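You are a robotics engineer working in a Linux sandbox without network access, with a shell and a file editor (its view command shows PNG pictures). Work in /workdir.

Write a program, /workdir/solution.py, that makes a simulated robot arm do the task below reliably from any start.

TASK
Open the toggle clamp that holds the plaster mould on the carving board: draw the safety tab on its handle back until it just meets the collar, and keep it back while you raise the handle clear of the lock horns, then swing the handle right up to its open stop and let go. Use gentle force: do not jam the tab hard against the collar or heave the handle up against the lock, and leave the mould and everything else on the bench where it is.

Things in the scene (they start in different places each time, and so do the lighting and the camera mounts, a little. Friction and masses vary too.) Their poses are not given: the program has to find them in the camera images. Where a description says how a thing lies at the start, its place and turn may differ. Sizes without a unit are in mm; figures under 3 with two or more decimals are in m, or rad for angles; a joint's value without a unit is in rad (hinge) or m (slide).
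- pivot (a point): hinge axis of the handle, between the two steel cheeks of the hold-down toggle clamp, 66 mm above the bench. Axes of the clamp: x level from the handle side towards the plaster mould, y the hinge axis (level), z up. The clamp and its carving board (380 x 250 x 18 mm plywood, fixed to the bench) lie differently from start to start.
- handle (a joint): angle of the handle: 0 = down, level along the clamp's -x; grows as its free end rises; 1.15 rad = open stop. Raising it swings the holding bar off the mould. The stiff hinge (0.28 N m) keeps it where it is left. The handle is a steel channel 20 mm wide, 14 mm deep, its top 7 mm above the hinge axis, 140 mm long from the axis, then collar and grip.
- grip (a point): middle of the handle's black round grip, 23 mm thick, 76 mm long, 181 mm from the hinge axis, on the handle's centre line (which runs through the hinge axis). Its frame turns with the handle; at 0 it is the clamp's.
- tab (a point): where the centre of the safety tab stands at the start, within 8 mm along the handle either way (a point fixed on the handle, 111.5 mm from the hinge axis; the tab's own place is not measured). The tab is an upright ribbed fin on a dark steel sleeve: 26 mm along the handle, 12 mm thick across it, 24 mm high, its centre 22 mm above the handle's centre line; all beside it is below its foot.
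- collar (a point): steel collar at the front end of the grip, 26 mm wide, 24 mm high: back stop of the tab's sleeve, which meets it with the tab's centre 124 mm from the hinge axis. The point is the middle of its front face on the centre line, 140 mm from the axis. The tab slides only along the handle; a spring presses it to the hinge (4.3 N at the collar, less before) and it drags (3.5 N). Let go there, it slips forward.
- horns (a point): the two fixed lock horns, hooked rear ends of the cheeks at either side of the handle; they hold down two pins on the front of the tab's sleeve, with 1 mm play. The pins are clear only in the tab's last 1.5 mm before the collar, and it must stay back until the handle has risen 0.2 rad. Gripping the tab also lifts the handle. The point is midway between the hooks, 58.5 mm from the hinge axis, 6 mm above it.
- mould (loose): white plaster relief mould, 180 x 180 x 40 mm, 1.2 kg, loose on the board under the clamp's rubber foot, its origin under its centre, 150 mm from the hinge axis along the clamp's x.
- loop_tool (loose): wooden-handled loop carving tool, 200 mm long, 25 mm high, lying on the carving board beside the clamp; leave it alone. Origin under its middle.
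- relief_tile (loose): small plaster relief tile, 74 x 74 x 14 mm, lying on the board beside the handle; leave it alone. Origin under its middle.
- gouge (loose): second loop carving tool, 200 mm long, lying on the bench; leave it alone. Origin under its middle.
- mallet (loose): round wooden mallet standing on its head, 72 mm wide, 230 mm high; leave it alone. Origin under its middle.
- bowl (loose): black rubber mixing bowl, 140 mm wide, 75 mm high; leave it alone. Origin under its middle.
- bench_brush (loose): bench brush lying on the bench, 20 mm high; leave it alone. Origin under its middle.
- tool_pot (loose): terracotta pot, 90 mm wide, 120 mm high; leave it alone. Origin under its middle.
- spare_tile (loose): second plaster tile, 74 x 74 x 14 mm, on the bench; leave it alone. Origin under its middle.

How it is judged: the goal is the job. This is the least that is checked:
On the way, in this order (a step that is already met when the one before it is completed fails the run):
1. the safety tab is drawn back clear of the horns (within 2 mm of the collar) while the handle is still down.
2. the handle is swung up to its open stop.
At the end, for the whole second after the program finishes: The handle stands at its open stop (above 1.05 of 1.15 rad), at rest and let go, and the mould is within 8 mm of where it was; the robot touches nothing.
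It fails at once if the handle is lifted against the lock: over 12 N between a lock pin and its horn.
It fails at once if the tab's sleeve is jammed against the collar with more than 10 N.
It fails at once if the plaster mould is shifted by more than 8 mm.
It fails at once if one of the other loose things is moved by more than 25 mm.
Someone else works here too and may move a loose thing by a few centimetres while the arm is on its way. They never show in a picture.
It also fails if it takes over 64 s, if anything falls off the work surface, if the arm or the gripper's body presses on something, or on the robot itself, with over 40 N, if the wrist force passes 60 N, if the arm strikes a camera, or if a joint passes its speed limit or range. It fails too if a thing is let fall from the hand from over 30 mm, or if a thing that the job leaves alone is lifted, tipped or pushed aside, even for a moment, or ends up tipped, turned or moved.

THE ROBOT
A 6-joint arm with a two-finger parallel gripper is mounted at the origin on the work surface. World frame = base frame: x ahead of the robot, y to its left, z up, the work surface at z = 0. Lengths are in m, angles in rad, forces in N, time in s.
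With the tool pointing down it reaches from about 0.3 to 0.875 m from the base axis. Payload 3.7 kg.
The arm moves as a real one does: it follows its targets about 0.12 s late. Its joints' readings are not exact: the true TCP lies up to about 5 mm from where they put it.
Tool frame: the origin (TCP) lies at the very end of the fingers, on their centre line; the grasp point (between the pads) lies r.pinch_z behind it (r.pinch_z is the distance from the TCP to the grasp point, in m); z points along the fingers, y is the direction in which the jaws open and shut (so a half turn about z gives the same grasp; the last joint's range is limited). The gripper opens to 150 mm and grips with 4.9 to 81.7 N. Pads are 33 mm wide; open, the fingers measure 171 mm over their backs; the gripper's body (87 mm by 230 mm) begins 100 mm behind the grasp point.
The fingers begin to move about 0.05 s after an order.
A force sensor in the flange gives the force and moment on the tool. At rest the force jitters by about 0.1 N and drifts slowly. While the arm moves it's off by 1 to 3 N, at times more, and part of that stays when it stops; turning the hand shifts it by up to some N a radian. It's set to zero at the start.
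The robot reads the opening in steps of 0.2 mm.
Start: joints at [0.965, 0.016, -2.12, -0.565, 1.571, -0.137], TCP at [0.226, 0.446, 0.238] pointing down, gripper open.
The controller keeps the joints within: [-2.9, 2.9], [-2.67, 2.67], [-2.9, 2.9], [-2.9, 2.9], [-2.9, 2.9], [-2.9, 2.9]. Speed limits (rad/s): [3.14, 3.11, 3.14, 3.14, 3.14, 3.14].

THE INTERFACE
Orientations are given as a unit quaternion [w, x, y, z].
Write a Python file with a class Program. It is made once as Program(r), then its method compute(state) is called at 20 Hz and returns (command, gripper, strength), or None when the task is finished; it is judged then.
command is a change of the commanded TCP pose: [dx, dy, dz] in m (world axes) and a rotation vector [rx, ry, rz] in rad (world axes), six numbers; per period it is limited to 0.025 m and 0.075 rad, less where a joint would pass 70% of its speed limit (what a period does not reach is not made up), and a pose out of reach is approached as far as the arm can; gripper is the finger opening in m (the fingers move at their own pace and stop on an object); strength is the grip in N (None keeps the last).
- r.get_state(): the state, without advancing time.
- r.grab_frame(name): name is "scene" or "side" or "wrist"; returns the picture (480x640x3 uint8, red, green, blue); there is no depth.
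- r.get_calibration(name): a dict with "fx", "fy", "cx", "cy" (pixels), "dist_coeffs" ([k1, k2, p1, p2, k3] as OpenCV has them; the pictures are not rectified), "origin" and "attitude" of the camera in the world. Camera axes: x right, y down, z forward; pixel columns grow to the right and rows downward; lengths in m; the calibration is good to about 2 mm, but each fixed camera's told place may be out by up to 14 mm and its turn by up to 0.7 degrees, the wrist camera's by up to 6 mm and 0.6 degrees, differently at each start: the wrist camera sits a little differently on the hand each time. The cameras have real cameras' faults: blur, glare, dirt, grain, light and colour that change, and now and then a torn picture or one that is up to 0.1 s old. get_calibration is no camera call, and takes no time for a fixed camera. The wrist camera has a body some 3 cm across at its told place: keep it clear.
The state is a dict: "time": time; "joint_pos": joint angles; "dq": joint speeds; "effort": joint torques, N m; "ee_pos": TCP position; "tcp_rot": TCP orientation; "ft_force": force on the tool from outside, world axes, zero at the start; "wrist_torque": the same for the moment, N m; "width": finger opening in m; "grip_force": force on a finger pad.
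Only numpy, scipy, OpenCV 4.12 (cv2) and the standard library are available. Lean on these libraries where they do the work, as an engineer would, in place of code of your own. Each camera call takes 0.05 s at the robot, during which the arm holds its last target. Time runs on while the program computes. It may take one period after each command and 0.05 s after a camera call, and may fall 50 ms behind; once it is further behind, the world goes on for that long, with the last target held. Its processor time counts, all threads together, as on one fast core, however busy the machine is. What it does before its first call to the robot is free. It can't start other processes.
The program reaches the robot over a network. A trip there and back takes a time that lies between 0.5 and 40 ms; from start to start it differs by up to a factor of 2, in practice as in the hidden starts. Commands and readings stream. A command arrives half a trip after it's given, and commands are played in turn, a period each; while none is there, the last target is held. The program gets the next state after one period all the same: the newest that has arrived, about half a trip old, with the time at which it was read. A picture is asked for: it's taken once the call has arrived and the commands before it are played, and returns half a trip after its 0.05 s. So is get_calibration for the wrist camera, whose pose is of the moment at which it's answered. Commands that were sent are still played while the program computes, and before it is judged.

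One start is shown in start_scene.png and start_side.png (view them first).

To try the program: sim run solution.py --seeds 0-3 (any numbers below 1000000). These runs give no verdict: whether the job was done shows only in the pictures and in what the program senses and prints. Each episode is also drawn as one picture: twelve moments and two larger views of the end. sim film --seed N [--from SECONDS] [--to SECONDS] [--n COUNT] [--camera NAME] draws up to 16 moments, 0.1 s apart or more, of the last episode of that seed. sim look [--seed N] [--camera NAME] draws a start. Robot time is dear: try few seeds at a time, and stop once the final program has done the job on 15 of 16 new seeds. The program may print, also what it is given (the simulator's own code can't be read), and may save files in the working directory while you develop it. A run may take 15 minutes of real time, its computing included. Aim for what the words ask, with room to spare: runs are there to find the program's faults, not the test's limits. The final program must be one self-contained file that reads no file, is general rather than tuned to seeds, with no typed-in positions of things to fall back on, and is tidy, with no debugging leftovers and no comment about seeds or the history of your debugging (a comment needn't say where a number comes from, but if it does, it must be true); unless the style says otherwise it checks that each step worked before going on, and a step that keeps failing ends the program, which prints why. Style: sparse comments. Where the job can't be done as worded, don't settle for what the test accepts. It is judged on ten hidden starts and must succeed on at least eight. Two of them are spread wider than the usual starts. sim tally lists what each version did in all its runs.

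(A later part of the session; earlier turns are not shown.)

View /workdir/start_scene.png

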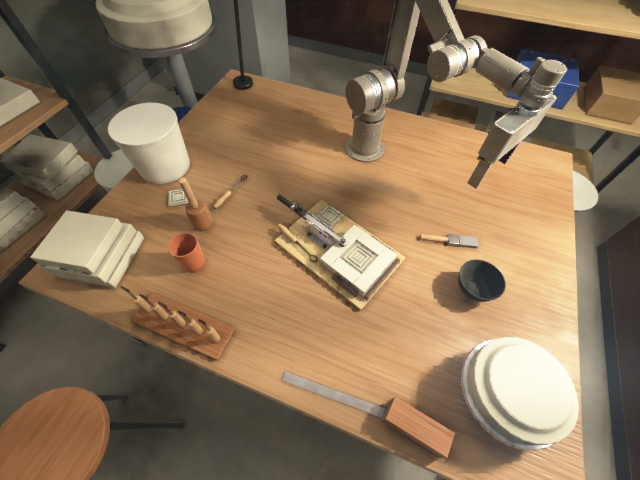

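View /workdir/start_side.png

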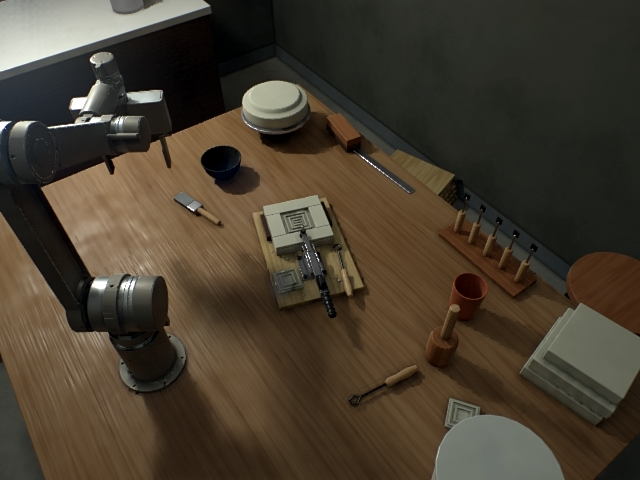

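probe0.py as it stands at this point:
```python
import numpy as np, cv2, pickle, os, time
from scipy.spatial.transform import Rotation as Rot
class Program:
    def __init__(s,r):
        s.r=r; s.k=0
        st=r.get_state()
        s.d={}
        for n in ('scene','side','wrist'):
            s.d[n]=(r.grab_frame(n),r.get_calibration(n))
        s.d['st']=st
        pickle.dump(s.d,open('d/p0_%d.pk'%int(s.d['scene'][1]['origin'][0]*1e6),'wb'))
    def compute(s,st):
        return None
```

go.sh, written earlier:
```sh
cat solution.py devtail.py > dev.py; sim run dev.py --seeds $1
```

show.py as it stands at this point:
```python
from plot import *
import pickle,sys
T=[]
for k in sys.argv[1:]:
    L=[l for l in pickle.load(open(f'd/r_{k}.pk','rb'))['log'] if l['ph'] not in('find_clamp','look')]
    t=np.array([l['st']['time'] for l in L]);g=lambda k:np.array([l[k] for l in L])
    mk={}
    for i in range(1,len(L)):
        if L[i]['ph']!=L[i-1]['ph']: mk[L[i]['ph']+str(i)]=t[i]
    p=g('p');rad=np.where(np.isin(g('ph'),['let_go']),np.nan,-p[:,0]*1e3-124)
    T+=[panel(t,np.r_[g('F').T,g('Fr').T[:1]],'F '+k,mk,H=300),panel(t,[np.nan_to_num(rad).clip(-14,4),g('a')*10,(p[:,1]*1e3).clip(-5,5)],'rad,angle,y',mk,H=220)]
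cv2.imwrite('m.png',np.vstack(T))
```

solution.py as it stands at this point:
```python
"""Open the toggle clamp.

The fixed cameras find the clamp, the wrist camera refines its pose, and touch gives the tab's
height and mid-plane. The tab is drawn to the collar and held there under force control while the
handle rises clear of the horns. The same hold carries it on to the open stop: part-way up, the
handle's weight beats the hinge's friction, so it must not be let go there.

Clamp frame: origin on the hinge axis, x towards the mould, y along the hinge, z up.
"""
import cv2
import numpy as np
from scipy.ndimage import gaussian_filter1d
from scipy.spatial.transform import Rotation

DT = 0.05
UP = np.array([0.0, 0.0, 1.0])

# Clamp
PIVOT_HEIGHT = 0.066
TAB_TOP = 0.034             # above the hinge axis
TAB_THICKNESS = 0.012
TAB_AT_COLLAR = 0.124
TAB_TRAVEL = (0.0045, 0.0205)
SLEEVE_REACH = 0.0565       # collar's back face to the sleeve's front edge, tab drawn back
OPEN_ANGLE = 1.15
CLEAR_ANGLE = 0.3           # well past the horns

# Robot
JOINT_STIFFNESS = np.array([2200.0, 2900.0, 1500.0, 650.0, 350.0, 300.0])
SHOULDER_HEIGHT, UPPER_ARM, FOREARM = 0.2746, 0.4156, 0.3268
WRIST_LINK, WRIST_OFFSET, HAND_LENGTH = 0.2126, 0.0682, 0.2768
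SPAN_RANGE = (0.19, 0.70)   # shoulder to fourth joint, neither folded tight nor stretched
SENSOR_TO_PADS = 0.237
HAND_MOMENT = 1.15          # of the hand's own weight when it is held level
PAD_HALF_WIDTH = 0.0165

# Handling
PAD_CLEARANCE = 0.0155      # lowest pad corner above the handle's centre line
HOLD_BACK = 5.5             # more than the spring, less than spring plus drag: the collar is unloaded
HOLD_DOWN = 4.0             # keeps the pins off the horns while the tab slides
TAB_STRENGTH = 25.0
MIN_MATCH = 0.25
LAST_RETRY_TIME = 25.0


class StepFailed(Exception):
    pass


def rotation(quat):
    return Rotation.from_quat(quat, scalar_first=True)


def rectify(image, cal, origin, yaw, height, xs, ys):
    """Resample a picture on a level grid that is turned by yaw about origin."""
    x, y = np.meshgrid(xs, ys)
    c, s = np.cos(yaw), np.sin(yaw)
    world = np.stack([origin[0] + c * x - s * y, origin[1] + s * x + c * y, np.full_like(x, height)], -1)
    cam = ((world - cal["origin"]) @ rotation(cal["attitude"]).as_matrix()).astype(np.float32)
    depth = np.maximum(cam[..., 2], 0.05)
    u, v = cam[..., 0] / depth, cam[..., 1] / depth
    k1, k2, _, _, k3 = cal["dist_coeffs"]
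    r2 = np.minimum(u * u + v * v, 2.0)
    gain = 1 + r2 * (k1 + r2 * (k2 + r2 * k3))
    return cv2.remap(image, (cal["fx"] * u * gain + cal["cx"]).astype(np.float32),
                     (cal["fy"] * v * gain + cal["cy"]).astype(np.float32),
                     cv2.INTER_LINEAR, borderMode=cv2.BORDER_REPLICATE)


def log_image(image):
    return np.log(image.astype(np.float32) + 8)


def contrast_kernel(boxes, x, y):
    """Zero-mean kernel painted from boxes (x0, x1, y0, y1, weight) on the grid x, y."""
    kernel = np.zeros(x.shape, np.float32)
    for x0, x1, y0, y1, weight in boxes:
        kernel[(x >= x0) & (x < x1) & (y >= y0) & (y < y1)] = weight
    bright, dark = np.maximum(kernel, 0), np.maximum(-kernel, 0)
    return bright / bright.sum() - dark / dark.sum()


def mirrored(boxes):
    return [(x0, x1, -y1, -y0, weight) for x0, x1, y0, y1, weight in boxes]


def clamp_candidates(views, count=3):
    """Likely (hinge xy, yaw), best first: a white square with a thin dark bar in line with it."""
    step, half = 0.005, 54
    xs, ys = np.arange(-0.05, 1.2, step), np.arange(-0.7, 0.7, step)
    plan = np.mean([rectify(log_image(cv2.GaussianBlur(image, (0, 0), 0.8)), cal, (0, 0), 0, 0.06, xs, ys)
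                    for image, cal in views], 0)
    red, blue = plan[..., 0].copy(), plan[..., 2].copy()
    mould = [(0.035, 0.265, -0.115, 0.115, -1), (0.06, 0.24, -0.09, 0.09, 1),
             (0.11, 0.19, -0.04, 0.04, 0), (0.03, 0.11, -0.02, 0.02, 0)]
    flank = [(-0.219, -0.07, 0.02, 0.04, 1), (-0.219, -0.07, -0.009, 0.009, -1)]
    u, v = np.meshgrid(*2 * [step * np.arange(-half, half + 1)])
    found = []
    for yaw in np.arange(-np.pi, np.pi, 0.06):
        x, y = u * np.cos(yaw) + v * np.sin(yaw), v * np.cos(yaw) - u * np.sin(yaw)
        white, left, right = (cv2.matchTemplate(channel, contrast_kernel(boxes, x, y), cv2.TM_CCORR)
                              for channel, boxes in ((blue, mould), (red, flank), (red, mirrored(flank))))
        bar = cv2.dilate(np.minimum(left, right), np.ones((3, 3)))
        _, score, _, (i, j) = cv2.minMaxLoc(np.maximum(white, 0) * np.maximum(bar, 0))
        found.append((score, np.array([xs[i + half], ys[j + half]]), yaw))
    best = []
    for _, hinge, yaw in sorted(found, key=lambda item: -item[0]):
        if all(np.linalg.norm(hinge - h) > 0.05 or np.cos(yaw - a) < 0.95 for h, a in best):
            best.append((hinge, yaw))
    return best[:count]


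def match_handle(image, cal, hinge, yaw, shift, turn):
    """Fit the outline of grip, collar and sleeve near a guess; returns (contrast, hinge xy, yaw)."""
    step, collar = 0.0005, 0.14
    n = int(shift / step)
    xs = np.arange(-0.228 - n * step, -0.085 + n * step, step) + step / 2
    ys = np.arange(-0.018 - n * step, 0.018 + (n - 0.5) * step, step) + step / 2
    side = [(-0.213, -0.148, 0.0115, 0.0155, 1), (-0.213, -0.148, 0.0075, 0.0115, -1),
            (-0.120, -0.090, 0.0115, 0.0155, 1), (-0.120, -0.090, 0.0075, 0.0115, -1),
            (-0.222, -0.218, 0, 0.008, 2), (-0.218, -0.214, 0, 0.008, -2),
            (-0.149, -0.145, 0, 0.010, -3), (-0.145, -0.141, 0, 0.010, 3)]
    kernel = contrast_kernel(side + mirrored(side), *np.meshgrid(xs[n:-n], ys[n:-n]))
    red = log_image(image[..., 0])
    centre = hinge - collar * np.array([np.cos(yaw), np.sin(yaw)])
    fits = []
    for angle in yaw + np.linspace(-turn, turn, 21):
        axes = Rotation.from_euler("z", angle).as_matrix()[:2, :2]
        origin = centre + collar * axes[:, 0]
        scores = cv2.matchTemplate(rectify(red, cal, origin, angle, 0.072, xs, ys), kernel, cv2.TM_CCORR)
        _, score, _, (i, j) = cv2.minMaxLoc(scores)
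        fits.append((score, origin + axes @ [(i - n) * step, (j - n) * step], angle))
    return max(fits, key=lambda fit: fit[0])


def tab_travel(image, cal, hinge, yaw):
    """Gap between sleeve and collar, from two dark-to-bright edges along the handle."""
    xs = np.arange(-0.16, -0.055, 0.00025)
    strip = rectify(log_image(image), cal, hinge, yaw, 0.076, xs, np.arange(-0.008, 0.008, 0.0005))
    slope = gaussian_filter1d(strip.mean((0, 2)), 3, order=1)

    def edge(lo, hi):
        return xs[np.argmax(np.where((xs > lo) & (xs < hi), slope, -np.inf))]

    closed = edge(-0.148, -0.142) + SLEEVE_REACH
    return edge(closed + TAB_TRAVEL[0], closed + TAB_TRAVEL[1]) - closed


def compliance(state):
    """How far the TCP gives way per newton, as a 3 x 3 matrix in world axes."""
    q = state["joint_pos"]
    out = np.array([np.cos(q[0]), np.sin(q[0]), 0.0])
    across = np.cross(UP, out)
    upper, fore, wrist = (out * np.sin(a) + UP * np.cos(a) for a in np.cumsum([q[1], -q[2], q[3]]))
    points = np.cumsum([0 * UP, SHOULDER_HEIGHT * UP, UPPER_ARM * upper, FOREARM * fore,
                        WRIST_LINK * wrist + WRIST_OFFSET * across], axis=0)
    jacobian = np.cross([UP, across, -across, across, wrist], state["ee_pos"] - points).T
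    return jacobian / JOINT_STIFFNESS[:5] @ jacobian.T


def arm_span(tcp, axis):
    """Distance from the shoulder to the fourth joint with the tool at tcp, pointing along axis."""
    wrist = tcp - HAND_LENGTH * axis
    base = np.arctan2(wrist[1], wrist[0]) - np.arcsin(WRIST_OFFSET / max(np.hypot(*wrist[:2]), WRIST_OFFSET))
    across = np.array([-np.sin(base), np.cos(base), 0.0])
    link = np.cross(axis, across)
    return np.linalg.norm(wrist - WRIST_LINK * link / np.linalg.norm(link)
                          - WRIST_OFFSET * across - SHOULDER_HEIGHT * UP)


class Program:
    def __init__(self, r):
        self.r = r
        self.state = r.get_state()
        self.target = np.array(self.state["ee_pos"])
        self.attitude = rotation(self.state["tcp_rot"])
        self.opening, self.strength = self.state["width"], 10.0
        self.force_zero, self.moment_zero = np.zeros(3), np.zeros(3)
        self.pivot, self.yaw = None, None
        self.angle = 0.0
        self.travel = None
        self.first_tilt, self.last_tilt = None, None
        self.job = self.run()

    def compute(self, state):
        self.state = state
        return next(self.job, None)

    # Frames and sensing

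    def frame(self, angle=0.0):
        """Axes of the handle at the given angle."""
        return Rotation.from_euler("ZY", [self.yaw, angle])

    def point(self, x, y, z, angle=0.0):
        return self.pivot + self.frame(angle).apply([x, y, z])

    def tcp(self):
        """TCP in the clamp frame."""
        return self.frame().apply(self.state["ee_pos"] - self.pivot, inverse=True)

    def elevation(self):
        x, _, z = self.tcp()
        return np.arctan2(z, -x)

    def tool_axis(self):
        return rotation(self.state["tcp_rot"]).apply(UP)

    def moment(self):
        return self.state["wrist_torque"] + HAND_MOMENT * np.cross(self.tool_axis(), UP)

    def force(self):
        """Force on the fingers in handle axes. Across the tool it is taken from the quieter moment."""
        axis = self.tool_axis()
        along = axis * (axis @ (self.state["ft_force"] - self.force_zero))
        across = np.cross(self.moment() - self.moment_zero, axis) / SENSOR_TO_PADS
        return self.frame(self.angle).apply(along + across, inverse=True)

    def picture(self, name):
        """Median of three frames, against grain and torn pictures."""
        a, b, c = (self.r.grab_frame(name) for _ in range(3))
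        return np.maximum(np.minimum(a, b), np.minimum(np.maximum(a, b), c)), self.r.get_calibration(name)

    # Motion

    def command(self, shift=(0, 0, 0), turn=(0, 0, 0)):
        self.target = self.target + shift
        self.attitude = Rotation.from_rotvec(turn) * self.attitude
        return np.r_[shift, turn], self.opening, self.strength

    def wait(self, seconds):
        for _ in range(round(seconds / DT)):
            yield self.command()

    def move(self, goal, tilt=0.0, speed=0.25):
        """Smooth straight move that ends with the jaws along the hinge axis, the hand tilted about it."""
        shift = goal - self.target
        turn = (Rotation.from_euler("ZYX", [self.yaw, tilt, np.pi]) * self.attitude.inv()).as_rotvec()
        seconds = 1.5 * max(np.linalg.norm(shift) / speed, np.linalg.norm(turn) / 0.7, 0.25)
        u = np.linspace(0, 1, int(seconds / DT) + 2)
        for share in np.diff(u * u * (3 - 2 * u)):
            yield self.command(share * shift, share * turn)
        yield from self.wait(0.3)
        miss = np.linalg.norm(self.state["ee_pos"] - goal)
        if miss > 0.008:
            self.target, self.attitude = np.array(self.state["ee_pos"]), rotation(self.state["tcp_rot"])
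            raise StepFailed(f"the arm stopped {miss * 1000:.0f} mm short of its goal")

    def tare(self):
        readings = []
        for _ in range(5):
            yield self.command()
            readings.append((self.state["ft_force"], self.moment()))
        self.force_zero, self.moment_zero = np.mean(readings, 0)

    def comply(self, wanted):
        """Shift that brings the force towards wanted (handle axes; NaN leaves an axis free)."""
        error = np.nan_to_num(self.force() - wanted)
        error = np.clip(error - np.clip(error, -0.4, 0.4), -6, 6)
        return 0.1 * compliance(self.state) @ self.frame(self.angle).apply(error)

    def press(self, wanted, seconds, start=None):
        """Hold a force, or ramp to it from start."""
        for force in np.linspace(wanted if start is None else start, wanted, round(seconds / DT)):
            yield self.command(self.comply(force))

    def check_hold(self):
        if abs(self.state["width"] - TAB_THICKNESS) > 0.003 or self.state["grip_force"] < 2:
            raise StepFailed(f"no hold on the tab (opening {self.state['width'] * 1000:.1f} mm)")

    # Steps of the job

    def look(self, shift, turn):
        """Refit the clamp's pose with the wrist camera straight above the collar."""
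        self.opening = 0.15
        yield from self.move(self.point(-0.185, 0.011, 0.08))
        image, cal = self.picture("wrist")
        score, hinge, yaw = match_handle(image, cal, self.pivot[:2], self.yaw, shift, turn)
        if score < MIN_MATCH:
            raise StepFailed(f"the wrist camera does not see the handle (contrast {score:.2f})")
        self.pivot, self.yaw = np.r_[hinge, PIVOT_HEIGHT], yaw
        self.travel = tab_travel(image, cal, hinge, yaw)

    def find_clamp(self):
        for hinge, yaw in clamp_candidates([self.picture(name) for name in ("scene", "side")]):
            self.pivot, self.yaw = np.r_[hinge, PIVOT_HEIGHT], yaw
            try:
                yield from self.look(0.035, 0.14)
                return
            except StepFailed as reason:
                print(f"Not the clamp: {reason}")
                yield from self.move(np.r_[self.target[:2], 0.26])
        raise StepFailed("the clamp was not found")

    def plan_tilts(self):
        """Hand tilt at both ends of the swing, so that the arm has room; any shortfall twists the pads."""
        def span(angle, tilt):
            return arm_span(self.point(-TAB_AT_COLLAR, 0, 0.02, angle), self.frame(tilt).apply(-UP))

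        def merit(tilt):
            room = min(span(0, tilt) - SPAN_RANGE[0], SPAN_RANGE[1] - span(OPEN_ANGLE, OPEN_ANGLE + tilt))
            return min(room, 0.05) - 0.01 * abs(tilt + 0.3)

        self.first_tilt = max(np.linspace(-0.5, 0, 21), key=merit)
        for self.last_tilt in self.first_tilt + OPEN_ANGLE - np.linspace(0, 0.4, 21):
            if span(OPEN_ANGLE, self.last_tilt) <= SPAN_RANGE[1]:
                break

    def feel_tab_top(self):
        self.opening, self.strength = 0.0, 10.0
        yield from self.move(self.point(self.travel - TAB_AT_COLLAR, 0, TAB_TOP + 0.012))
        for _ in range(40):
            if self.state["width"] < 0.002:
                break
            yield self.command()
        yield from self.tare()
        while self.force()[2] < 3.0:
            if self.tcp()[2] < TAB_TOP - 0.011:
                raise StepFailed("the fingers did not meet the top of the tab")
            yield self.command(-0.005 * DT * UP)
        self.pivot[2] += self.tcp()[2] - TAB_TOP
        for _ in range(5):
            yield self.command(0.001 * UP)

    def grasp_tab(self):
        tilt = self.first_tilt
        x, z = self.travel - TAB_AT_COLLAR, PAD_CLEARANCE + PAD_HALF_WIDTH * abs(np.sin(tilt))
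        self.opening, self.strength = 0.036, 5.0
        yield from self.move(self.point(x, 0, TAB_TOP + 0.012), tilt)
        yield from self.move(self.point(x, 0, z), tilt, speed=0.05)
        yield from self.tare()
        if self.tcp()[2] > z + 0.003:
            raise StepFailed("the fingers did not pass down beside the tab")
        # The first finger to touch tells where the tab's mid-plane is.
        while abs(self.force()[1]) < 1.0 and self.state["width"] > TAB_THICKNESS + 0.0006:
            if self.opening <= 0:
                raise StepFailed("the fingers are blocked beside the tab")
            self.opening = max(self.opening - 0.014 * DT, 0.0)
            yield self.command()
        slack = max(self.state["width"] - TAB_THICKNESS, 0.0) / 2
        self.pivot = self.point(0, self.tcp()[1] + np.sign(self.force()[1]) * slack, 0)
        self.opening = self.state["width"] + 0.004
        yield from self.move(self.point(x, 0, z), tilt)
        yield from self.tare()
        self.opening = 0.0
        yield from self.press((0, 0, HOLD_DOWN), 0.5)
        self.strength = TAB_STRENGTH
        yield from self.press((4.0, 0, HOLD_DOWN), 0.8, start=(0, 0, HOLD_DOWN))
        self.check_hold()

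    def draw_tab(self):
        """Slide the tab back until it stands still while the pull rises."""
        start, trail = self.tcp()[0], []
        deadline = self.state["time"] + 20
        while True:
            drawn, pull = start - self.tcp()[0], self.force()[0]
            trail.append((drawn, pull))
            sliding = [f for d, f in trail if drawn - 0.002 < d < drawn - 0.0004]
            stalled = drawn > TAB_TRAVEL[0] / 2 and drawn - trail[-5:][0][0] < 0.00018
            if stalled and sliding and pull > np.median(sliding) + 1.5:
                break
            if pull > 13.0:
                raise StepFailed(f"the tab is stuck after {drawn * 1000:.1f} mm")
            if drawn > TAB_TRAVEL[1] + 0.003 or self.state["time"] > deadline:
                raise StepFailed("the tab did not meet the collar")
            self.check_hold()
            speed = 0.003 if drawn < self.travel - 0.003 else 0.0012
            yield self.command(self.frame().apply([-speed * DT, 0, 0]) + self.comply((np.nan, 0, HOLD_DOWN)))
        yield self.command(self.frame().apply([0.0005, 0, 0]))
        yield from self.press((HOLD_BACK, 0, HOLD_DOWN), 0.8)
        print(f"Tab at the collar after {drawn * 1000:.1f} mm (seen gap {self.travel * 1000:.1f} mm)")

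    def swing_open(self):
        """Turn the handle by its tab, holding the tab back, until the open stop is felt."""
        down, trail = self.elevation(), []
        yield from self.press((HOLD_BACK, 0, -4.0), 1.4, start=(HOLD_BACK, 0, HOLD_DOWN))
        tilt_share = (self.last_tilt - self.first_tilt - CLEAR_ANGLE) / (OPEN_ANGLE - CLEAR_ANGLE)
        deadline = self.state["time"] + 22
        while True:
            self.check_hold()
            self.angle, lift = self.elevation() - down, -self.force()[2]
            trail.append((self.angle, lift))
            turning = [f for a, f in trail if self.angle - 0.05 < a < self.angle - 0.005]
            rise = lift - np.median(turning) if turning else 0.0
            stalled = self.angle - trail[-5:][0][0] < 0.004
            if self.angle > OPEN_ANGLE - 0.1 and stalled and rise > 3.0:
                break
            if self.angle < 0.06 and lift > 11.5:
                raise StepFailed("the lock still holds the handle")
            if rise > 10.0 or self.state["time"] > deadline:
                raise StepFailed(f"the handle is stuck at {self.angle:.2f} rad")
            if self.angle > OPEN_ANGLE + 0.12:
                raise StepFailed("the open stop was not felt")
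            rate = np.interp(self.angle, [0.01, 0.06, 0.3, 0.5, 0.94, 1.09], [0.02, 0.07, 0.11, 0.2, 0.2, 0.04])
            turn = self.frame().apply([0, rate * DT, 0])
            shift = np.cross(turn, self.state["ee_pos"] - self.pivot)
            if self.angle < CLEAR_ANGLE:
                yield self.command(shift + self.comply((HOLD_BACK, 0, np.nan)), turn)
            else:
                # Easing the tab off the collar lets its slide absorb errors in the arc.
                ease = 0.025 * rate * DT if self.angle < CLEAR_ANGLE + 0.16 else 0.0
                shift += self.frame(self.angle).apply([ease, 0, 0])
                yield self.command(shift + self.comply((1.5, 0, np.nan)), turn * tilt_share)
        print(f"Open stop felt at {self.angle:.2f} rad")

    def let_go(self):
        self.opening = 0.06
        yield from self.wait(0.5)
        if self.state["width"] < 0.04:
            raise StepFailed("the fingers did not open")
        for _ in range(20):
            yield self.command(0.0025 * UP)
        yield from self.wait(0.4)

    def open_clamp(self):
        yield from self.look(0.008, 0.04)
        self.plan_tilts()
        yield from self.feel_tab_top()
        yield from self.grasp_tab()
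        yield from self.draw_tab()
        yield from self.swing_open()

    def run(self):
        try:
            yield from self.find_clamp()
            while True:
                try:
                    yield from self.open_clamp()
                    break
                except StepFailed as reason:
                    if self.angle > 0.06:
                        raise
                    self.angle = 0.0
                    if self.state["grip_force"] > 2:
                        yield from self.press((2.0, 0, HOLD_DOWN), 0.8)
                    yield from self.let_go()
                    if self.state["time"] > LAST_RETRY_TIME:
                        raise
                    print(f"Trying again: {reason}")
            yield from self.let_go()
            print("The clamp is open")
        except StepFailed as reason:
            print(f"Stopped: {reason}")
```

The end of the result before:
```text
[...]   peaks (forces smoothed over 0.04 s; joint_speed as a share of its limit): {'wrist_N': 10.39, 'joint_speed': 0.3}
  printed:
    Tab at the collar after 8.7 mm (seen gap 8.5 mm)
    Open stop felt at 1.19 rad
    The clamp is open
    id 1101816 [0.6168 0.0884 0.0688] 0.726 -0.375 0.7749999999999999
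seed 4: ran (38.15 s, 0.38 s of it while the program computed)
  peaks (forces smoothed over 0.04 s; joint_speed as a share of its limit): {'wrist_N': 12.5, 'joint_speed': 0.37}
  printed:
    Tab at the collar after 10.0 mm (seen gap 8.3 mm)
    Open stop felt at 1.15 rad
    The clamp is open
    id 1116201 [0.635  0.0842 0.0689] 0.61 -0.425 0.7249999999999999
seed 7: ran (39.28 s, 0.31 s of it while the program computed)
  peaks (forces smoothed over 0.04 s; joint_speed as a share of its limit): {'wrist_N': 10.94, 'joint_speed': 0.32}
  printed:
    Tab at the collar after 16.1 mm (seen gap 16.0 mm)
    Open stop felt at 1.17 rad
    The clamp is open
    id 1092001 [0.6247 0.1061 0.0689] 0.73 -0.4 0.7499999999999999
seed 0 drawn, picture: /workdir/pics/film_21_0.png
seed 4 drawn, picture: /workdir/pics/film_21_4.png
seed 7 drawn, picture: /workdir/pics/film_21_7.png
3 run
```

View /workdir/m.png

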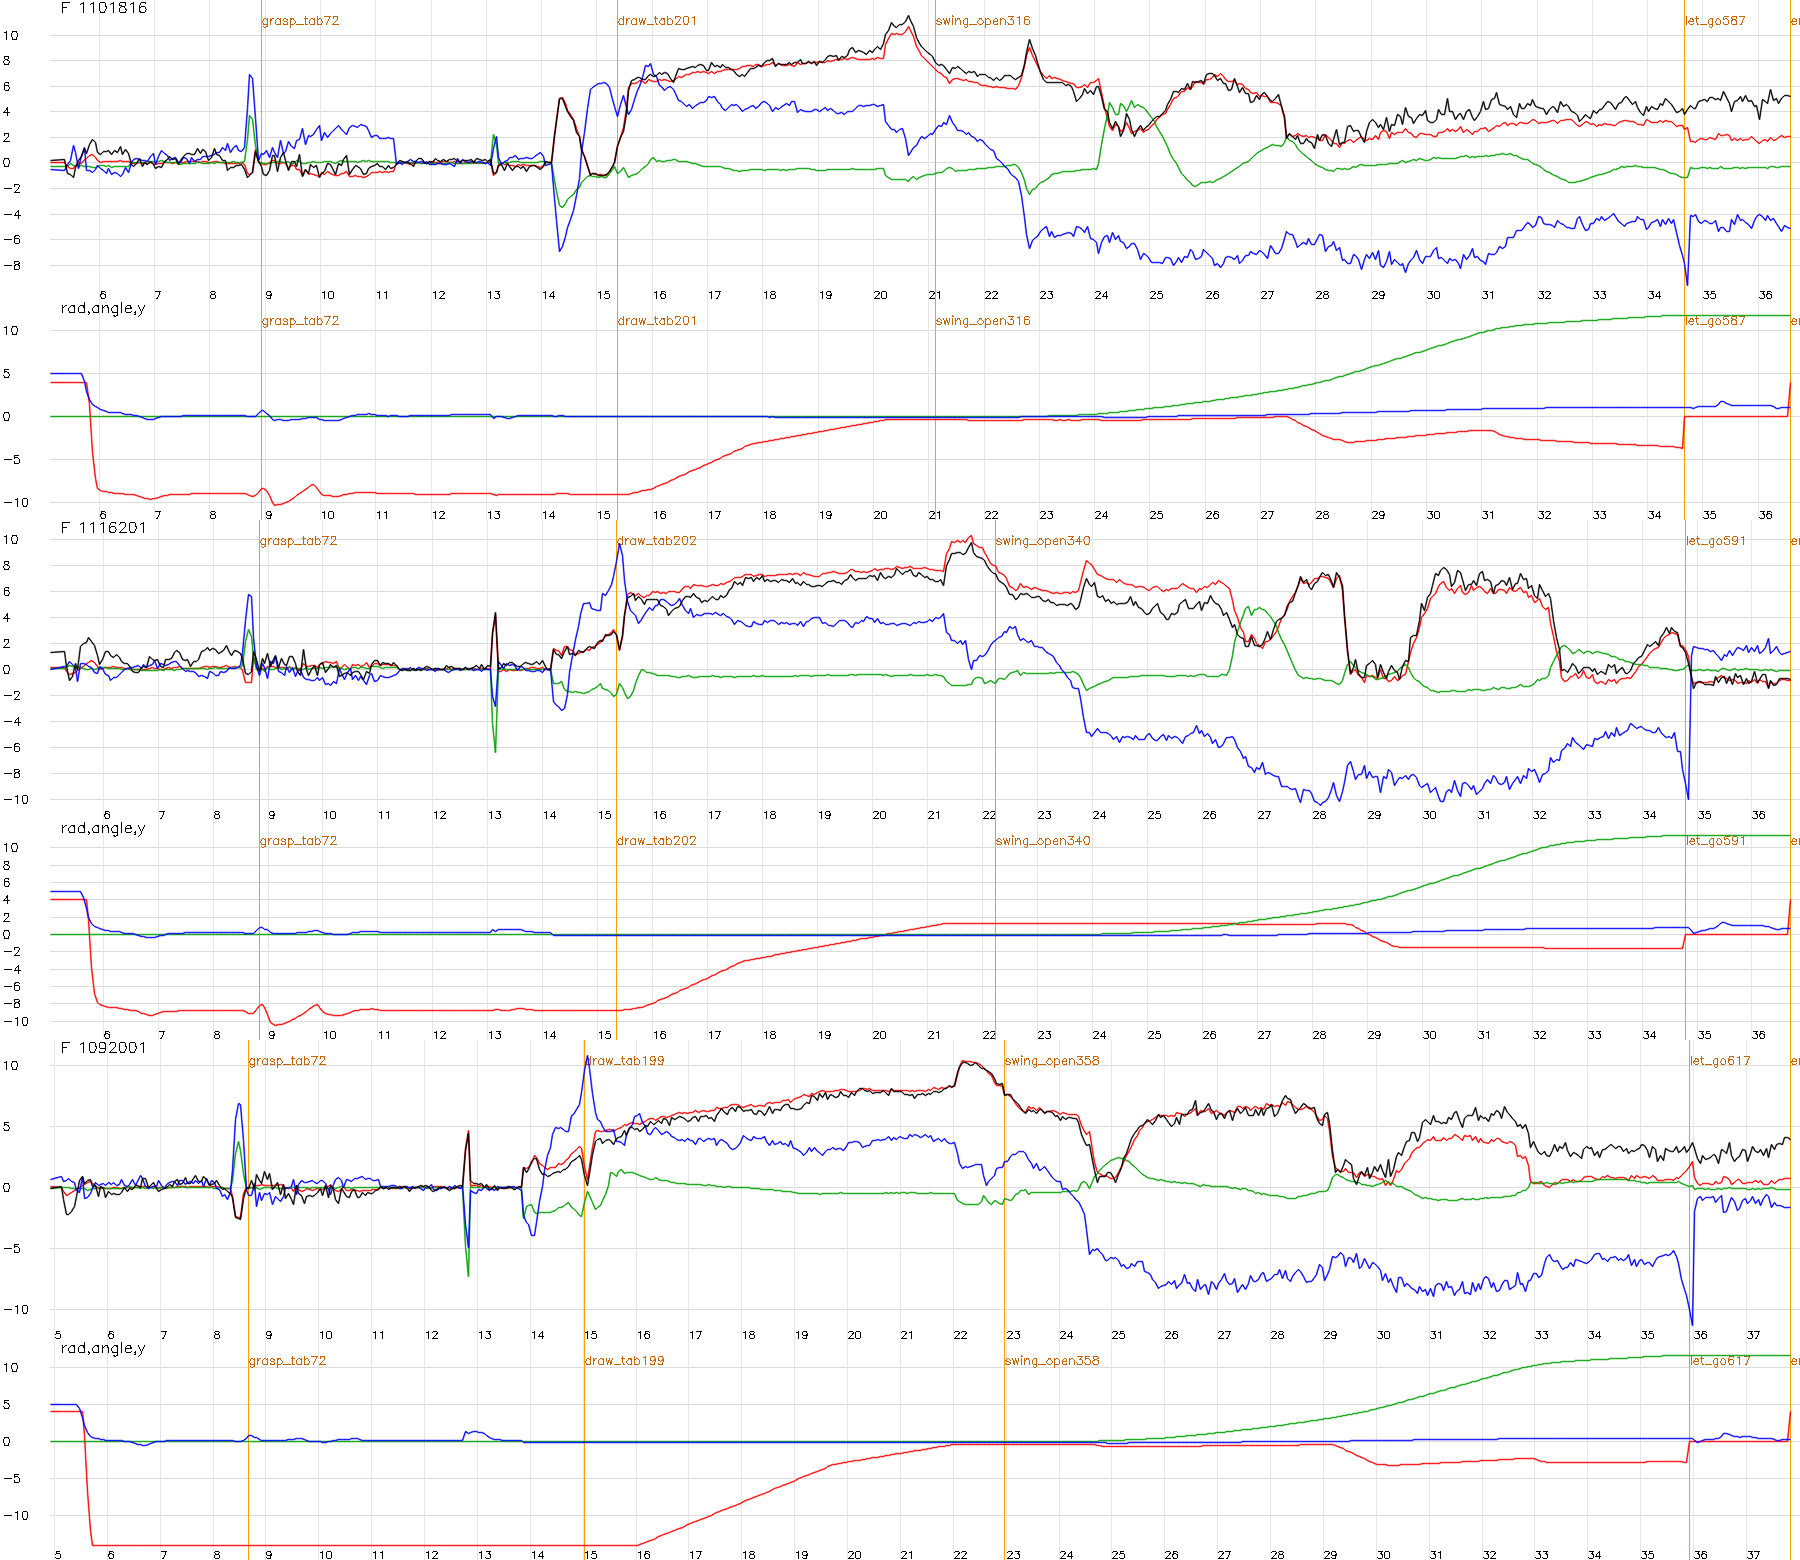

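```bash
cd /workdir; sed -i 's/^HOLD_BACK = 5.5 /HOLD_BACK = 6.8 /' solution.py
cp devtail.py devtail0.py; cat >> devtail.py <<'E'
    def let_go(s):
        s.picture('wrist')
        s.opening=.06
        yield from s.wait(.3)
        s.picture('wrist')
        yield from s.wait(3)
        s.picture('wrist')
        yield from super().let_go()
        s.picture('wrist')
E
cat > summ.py <<'E'
import pickle,sys,numpy as np
for k in sys.argv[1:]:
    d=pickle.load(open(f'd/r_{k}.pk','rb'));L=d['log'];g=lambda k:np.array([l[k] for l in L])
    ph,F,Fr,a,p,tcp=g('ph'),g('F'),g('Fr'),g('a'),g('p'),g('tcp');q=np.array([l['st']['joint_pos'] for l in L])
    D=ph=='draw_tab';S=ph=='swing_open';E=S&(a<.22);G=(ph=='grasp_tab')&(np.array([l['st']['grip_force'] for l in L])>1)
    iD=np.where(D)[0];r0=-p[iD[-1],0];sl=np.median(F[iD[-45:-25],0]);z0=tcp[np.where(G)[0][-1],2]
    print(k,'slide %.1f maxpull %.1f/%.1f raw %.1f minpull %.1f slip %.2f | rise while locked %.2f lift0 %.1f | stop %.2f push %.1f rad_end %.1f | q3 %.2f..%.2f q5 %.2f q6 %.2f..%.2f'%(sl,F[D,0].max(),F[S,0].max(),Fr[D|E,0].max(),F[E,0].min(),(r0+p[E,0]).max()*1e3,(tcp[D,2].max()-z0)*1e3,-F[S&(a<.06),2].min(),a[S][-1],-F[np.where(S)[0][-1]+np.arange(3),2].min()+F[S][-20:-10,2].mean(),(-p[S][-1,0]-r0)*1e3,q[:,2].min(),q[:,2].max(),q[:,4].min(),q[:,5].min(),q[:,5].max()))
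E
bash go.sh 2,8,9 | tee o.txt; python3 summ.py $(awk '/ id /{print $2}' o.txt); cat > t9.py <<'E'
import pickle,sys,cv2,numpy as np
T=[]
for k in sys.argv[1:]:
    P=[p[1][:400,200:500,::-1] for p in pickle.load(open(f'd/r_{k}.pk','rb'))['pics'] if p[0]=='wrist']
    P=[np.clip(p*(130/p.mean()),0,255).astype(np.uint8) for p in P]
    T.append(np.hstack([P[1]]+P[-4:]+[np.clip(cv2.absdiff(P[-3],P[-2])*3.,0,255).astype(np.uint8)]))
cv2.imwrite('m.png',np.vstack(T))
E
python3 t9.py $(awk '/ id /{print $2}' o.txt)
```

View /workdir/m.png

```text
seed 2: ran (42.88 s, 0.57 s of it while the program computed)
  peaks (forces smoothed over 0.04 s; joint_speed as a share of its limit): {'wrist_N': 10.89, 'joint_speed': 0.23}
  printed:
    Tab at the collar after 7.3 mm (seen gap 6.3 mm)
    Open stop felt at 1.19 rad
    The clamp is open
    id 1117962 [ 0.5592 -0.0974  0.0685] 0.61 -0.275 0.8749999999999999
seed 8: ran (41.83 s, 0.39 s of it while the program computed)
  peaks (forces smoothed over 0.04 s; joint_speed as a share of its limit): {'wrist_N': 11.65, 'joint_speed': 0.21}
  printed:
    Tab at the collar after 5.8 mm (seen gap 5.5 mm)
    Open stop felt at 1.17 rad
    The clamp is open
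    id 1138408 [0.5517 0.0215 0.0687] 1.17 -0.3 0.8499999999999999
seed 9: ran (44.34 s, 0.24 s of it while the program computed)
  peaks (forces smoothed over 0.04 s; joint_speed as a share of its limit): {'wrist_N': 12.86, 'joint_speed': 0.21}
  printed:
    Tab at the collar after 14.5 mm (seen gap 14.5 mm)
    Open stop felt at 1.16 rad
    The clamp is open
    id 1104466 [ 0.6413 -0.0837  0.0693] 1.164 -0.3 0.8499999999999999
seed 2 drawn, picture: /workdir/pics/film_24_2.png
seed 8 drawn, picture: /workdir/pics/film_24_8.png
seed 9 drawn, picture: /workdir/pics/film_24_9.png
3 run
1117962 slide 7.8 maxpull 9.7/8.6 raw 9.5 minpull 6.4 slip 0.01 | rise while locked 0.02 lift0 6.5 | stop 1.19 push 4.9 rad_end -2.2 | q3 -2.57..-1.11 q5 1.04 q6 -1.25..-0.14
1138408 slide 7.5 maxpull 9.3/7.9 raw 9.4 minpull 6.6 slip 0.01 | rise while locked -0.00 lift0 6.9 | stop 1.17 push 5.7 rad_end -1.4 | q3 -2.50..-1.53 q5 0.88 q6 -1.66..-0.14
1104466 slide 7.6 maxpull 9.3/8.0 raw 10.0 minpull 7.1 slip 0.05 | rise while locked -0.01 lift0 6.8 | stop 1.16 push 4.5 rad_end -2.7 | q3 -2.44..-1.40 q5 0.81 q6 -1.74..-0.14
```

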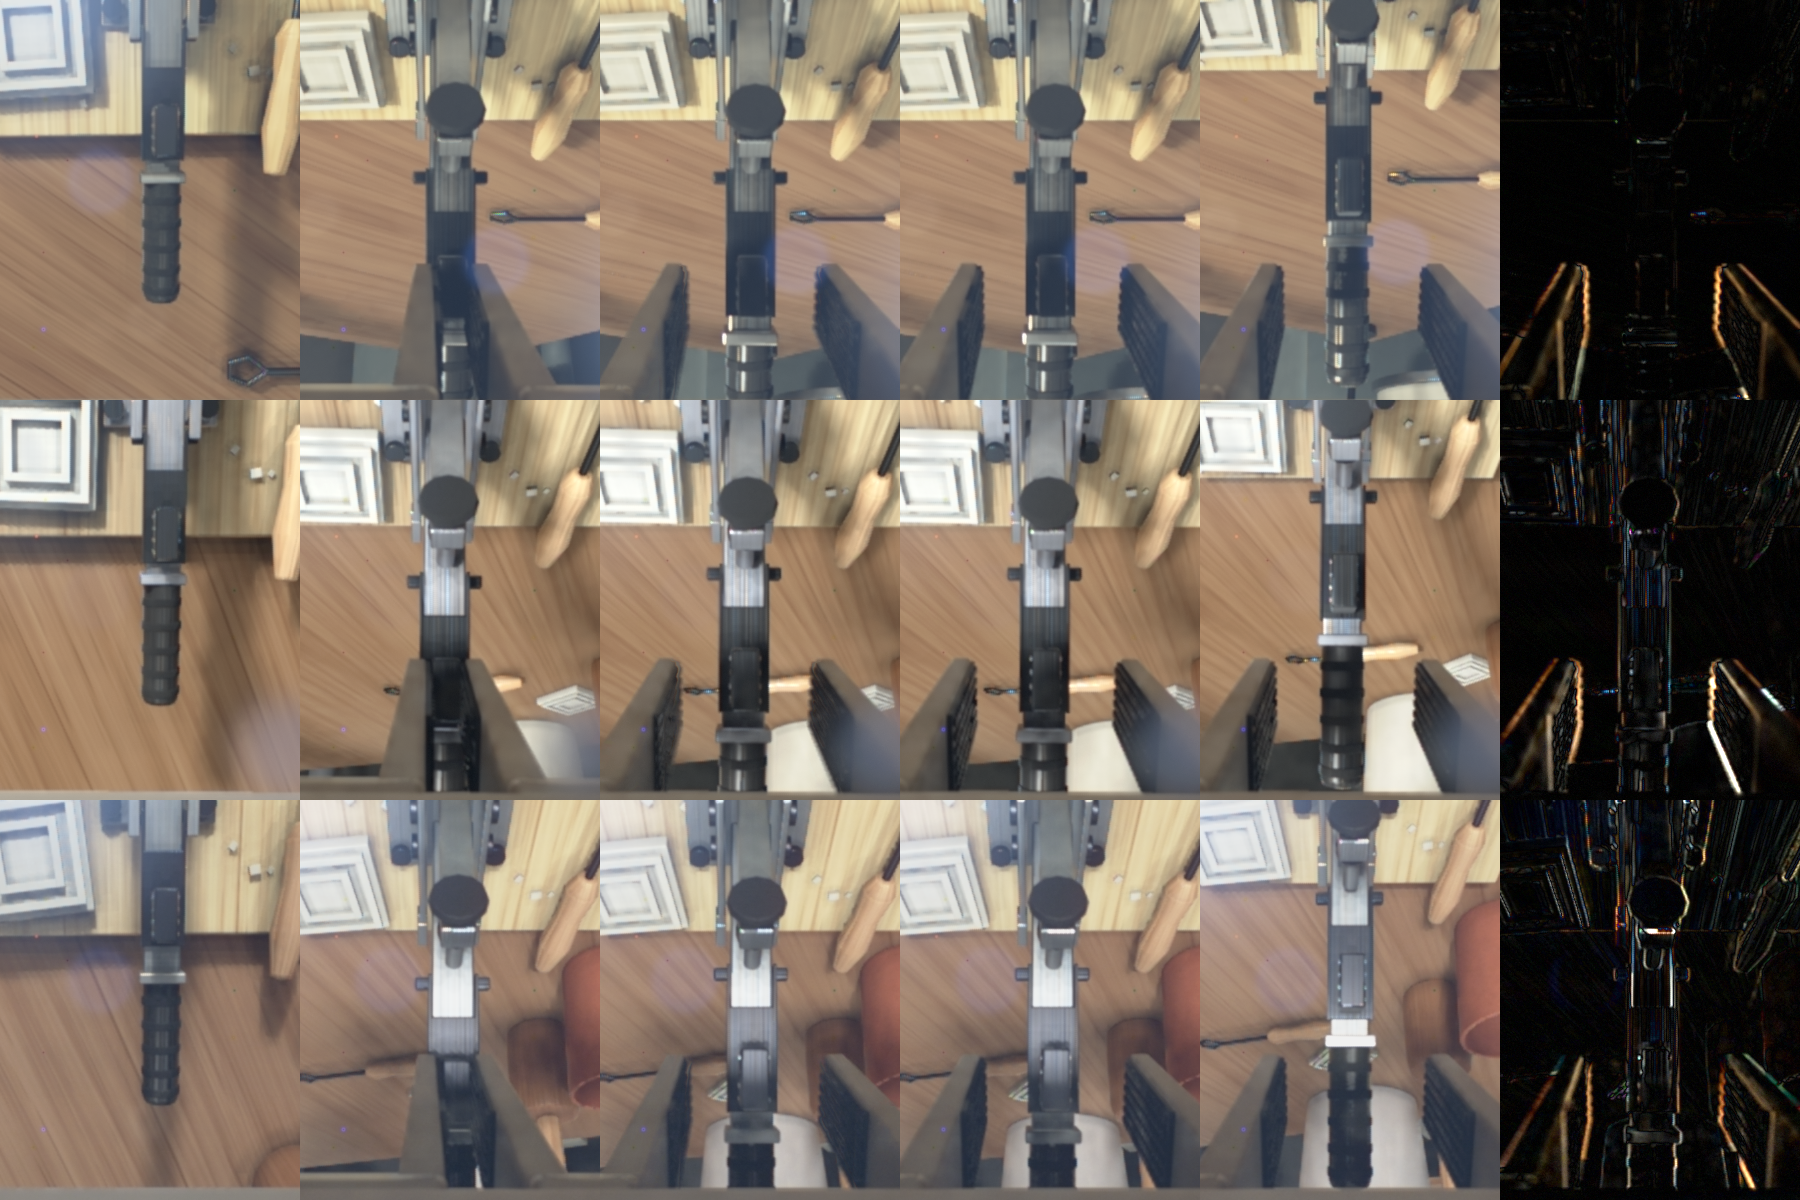

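```bash
cd /workdir; sim run probe0.py --seeds 100-129 | tail -1
cat > t10.py <<'E'
import pickle,glob,numpy as np,cv2,re
src=open('solution.py').read().replace('for _, hinge, yaw in sorted','for sc, hinge, yaw in sorted').replace('best.append((hinge, yaw))','best.append((hinge, yaw));SC.append(sc)')
S={'SC':[]};exec(src,S);T=[]
for f in sorted(glob.glob('d/p0*')):
    d=pickle.load(open(f,'rb'));S['SC'].clear()
    c=S['clamp_candidates']([d['scene'],d['side']]);h,y=c[0]
    print(f[5:],h.round(3),round(y,2),'r %.2f rel %.2f'%(np.hypot(*h),y-np.arctan2(h[1],h[0])),np.round(S['SC'][:3],2),'ratio %.2f'%(S['SC'][1]/S['SC'][0]),c[1][0].round(2),round(c[1][1],1))
    o=S['rectify'](*d['scene'],h,y,.06,np.arange(-.45,.29,.002),np.arange(.17,-.17,-.002))[...,::-1].copy();o[85,::4]=(0,0,255);o[::4,225]=(0,0,255);T.append(o)
cv2.imwrite('m.png',np.vstack([np.hstack(T[i:i+5]) for i in range(0,40,5)]))
E
python3 t10.py
```

View /workdir/m.png

```text
30 run
0.pk [0.605 0.085] 0.76 r 0.61 rel 0.62 [0.43 0.12 0.1 ] ratio 0.29 [0.83 0.27] -2.6
1092001.pk [0.62  0.115] 0.76 r 0.63 rel 0.58 [0.38 0.09 0.05] ratio 0.23 [0.84 0.29] -2.6
1095665.pk [0.625 0.11 ] 1.12 r 0.63 rel 0.94 [0.21 0.05 0.04] ratio 0.21 [0.77 0.41] -2.1
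1096356.pk [0.61  0.095] 0.7 r 0.62 rel 0.54 [0.38 0.16 0.08] ratio 0.42 [0.84 0.27] -2.5
1096950.pk [ 0.565 -0.165] 0.7 r 0.59 rel 0.98 [0.07 0.05 0.05] ratio 0.72 [ 0.88 -0.04] 0.6
1096963.pk [ 0.54  -0.005] 0.94 r 0.54 rel 0.95 [0.19 0.05 0.04] ratio 0.25 [ 0.69 -0.01] -2.0
1098256.pk [ 0.6   -0.015] 1.24 r 0.60 rel 1.26 [0.18 0.06 0.05] ratio 0.34 [ 0.5 -0.3] -1.8
1100313.pk [ 0.55 -0.03] 0.7 r 0.55 rel 0.75 [0.17 0.05 0.04] ratio 0.28 [0.55 0.17] -0.7
1104466.pk [ 0.635 -0.075] 1.18 r 0.64 rel 1.30 [0.31 0.05 0.05] ratio 0.16 [ 0.51 -0.31] -2.1
1105642.pk [ 0.71 -0.1 ] 0.88 r 0.72 rel 1.02 [0.46 0.04 0.04] ratio 0.09 [ 0.82 -0.1 ] 1.7
1105974.pk [ 0.65  -0.115] 1.0 r 0.66 rel 1.17 [0.27 0.04 0.04] ratio 0.16 [ 0.68 -0.28] -2.3
1106274.pk [0.465 0.015] 1.24 r 0.47 rel 1.21 [0.09 0.06 0.05] ratio 0.62 [0.49 0.3 ] 0.9
1106617.pk [0.5   0.015] 0.94 r 0.50 rel 0.91 [0.15 0.05 0.03] ratio 0.33 [0.49 0.25] -0.8
1107781.pk [ 0.565 -0.105] 1.12 r 0.57 rel 1.30 [0.13 0.05 0.04] ratio 0.37 [ 0.64 -0.26] -1.9
1108478.pk [0.5   0.145] 1.3 r 0.52 rel 1.02 [0.34 0.14 0.07] ratio 0.42 [0.55 0.42] -1.7
1109519.pk [0.555 0.055] 1.36 r 0.56 rel 1.26 [0.32 0.04 0.03] ratio 0.14 [ 0.53 -0.18] -1.5
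1111150.pk [ 0.485 -0.175] 0.76 r 0.52 rel 1.10 [0.04 0.02 0.01] ratio 0.46 [ 0.92 -0.43] -1.6
1111982.pk [ 0.57  -0.015] 0.82 r 0.57 rel 0.84 [0.22 0.08 0.05] ratio 0.36 [0.79 0.2 ] -2.5
1112073.pk [ 0.615 -0.02 ] 0.82 r 0.62 rel 0.85 [0.14 0.07 0.04] ratio 0.48 [0.76 0.37] 3.0
1114722.pk [0.57  0.025] 0.7 r 0.57 rel 0.65 [0.19 0.19 0.09] ratio 0.97 [0.81 0.23] -2.5
1116118.pk [0.62 0.11] 0.88 r 0.63 rel 0.70 [0.2  0.03 0.03] ratio 0.17 [0.43 0.25] -1.0
1116201.pk [0.62  0.075] 0.64 r 0.62 rel 0.52 [0.53 0.15 0.08] ratio 0.28 [0.85 0.26] -2.5
1116220.pk [0.65 0.04] 1.06 r 0.65 rel 1.00 [0.28 0.07 0.05] ratio 0.26 [0.84 0.26] -2.5
1117052.pk [ 0.62  -0.035] 0.64 r 0.62 rel 0.69 [0.22 0.04 0.03] ratio 0.16 [ 0.76 -0.09] 1.8
1117962.pk [ 0.575 -0.08 ] 0.64 r 0.58 rel 0.78 [0.25 0.04 0.03] ratio 0.15 [0.84 0.19] -2.2
1119554.pk [ 0.58  -0.065] 1.12 r 0.58 rel 1.23 [0.25 0.04 0.04] ratio 0.17 [0.76 0.19] -2.4
1120109.pk [0.65 0.15] 0.82 r 0.67 rel 0.59 [0.13 0.04 0.04] ratio 0.33 [0.81 0.42] -1.9
1120387.pk [ 0.625 -0.065] 1.0 r 0.63 rel 1.10 [0.52 0.15 0.06] ratio 0.28 [0.81 0.18] -2.3
1123009.pk [ 0.46  -0.095] 1.06 r 0.47 rel 1.26 [0.46 0.08 0.07] ratio 0.17 [ 0.83 -0.34] 0.1
1124710.pk [0.49 0.12] 1.3 r 0.50 rel 1.06 [0.35 0.13 0.09] ratio 0.37 [0.4  0.36] -0.7
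1126044.pk [0.515 0.045] 1.12 r 0.52 rel 1.03 [0.12 0.04 0.04] ratio 0.37 [0.73 0.26] -2.7
1127742.pk [0.56  0.095] 0.58 r 0.57 rel 0.41 [0.78 0.21 0.13] ratio 0.26 [0.82 0.25] -2.7
1127850.pk [ 0.62 -0.02] 1.3 r 0.62 rel 1.33 [0.45 0.06 0.05] ratio 0.12 [0.62 0.3 ] -1.3
1127950.pk [0.64  0.085] 1.18 r 0.65 rel 1.05 [0.31 0.11 0.05] ratio 0.37 [0.82 0.28] -2.8
1129233.pk [0.53  0.035] 1.12 r 0.53 rel 1.05 [0.38 0.12 0.07] ratio 0.31 [0.73 0.24] -2.7
1129506.pk [0.555 0.11 ] 0.82 r 0.57 rel 0.62 [0.12 0.05 0.04] ratio 0.38 [0.81 0.43] -2.2
1129982.pk [0.64  0.035] 0.64 r 0.64 rel 0.58 [0.2  0.03 0.03] ratio 0.15 [0.86 0.24] -2.4
1136875.pk [0.63  0.045] 0.58 r 0.63 rel 0.51 [0.35 0.06 0.04] ratio 0.17 [0.85 0.23] -2.4
1137662.pk [0.555 0.025] 1.0 r 0.56 rel 0.95 [0.36 0.07 0.05] ratio 0.21 [0.77 0.23] -2.7
1138408.pk [0.56 0.01] 1.18 r 0.56 rel 1.16 [0.3  0.06 0.04] ratio 0.19 [0.56 0.29] -1.2
```

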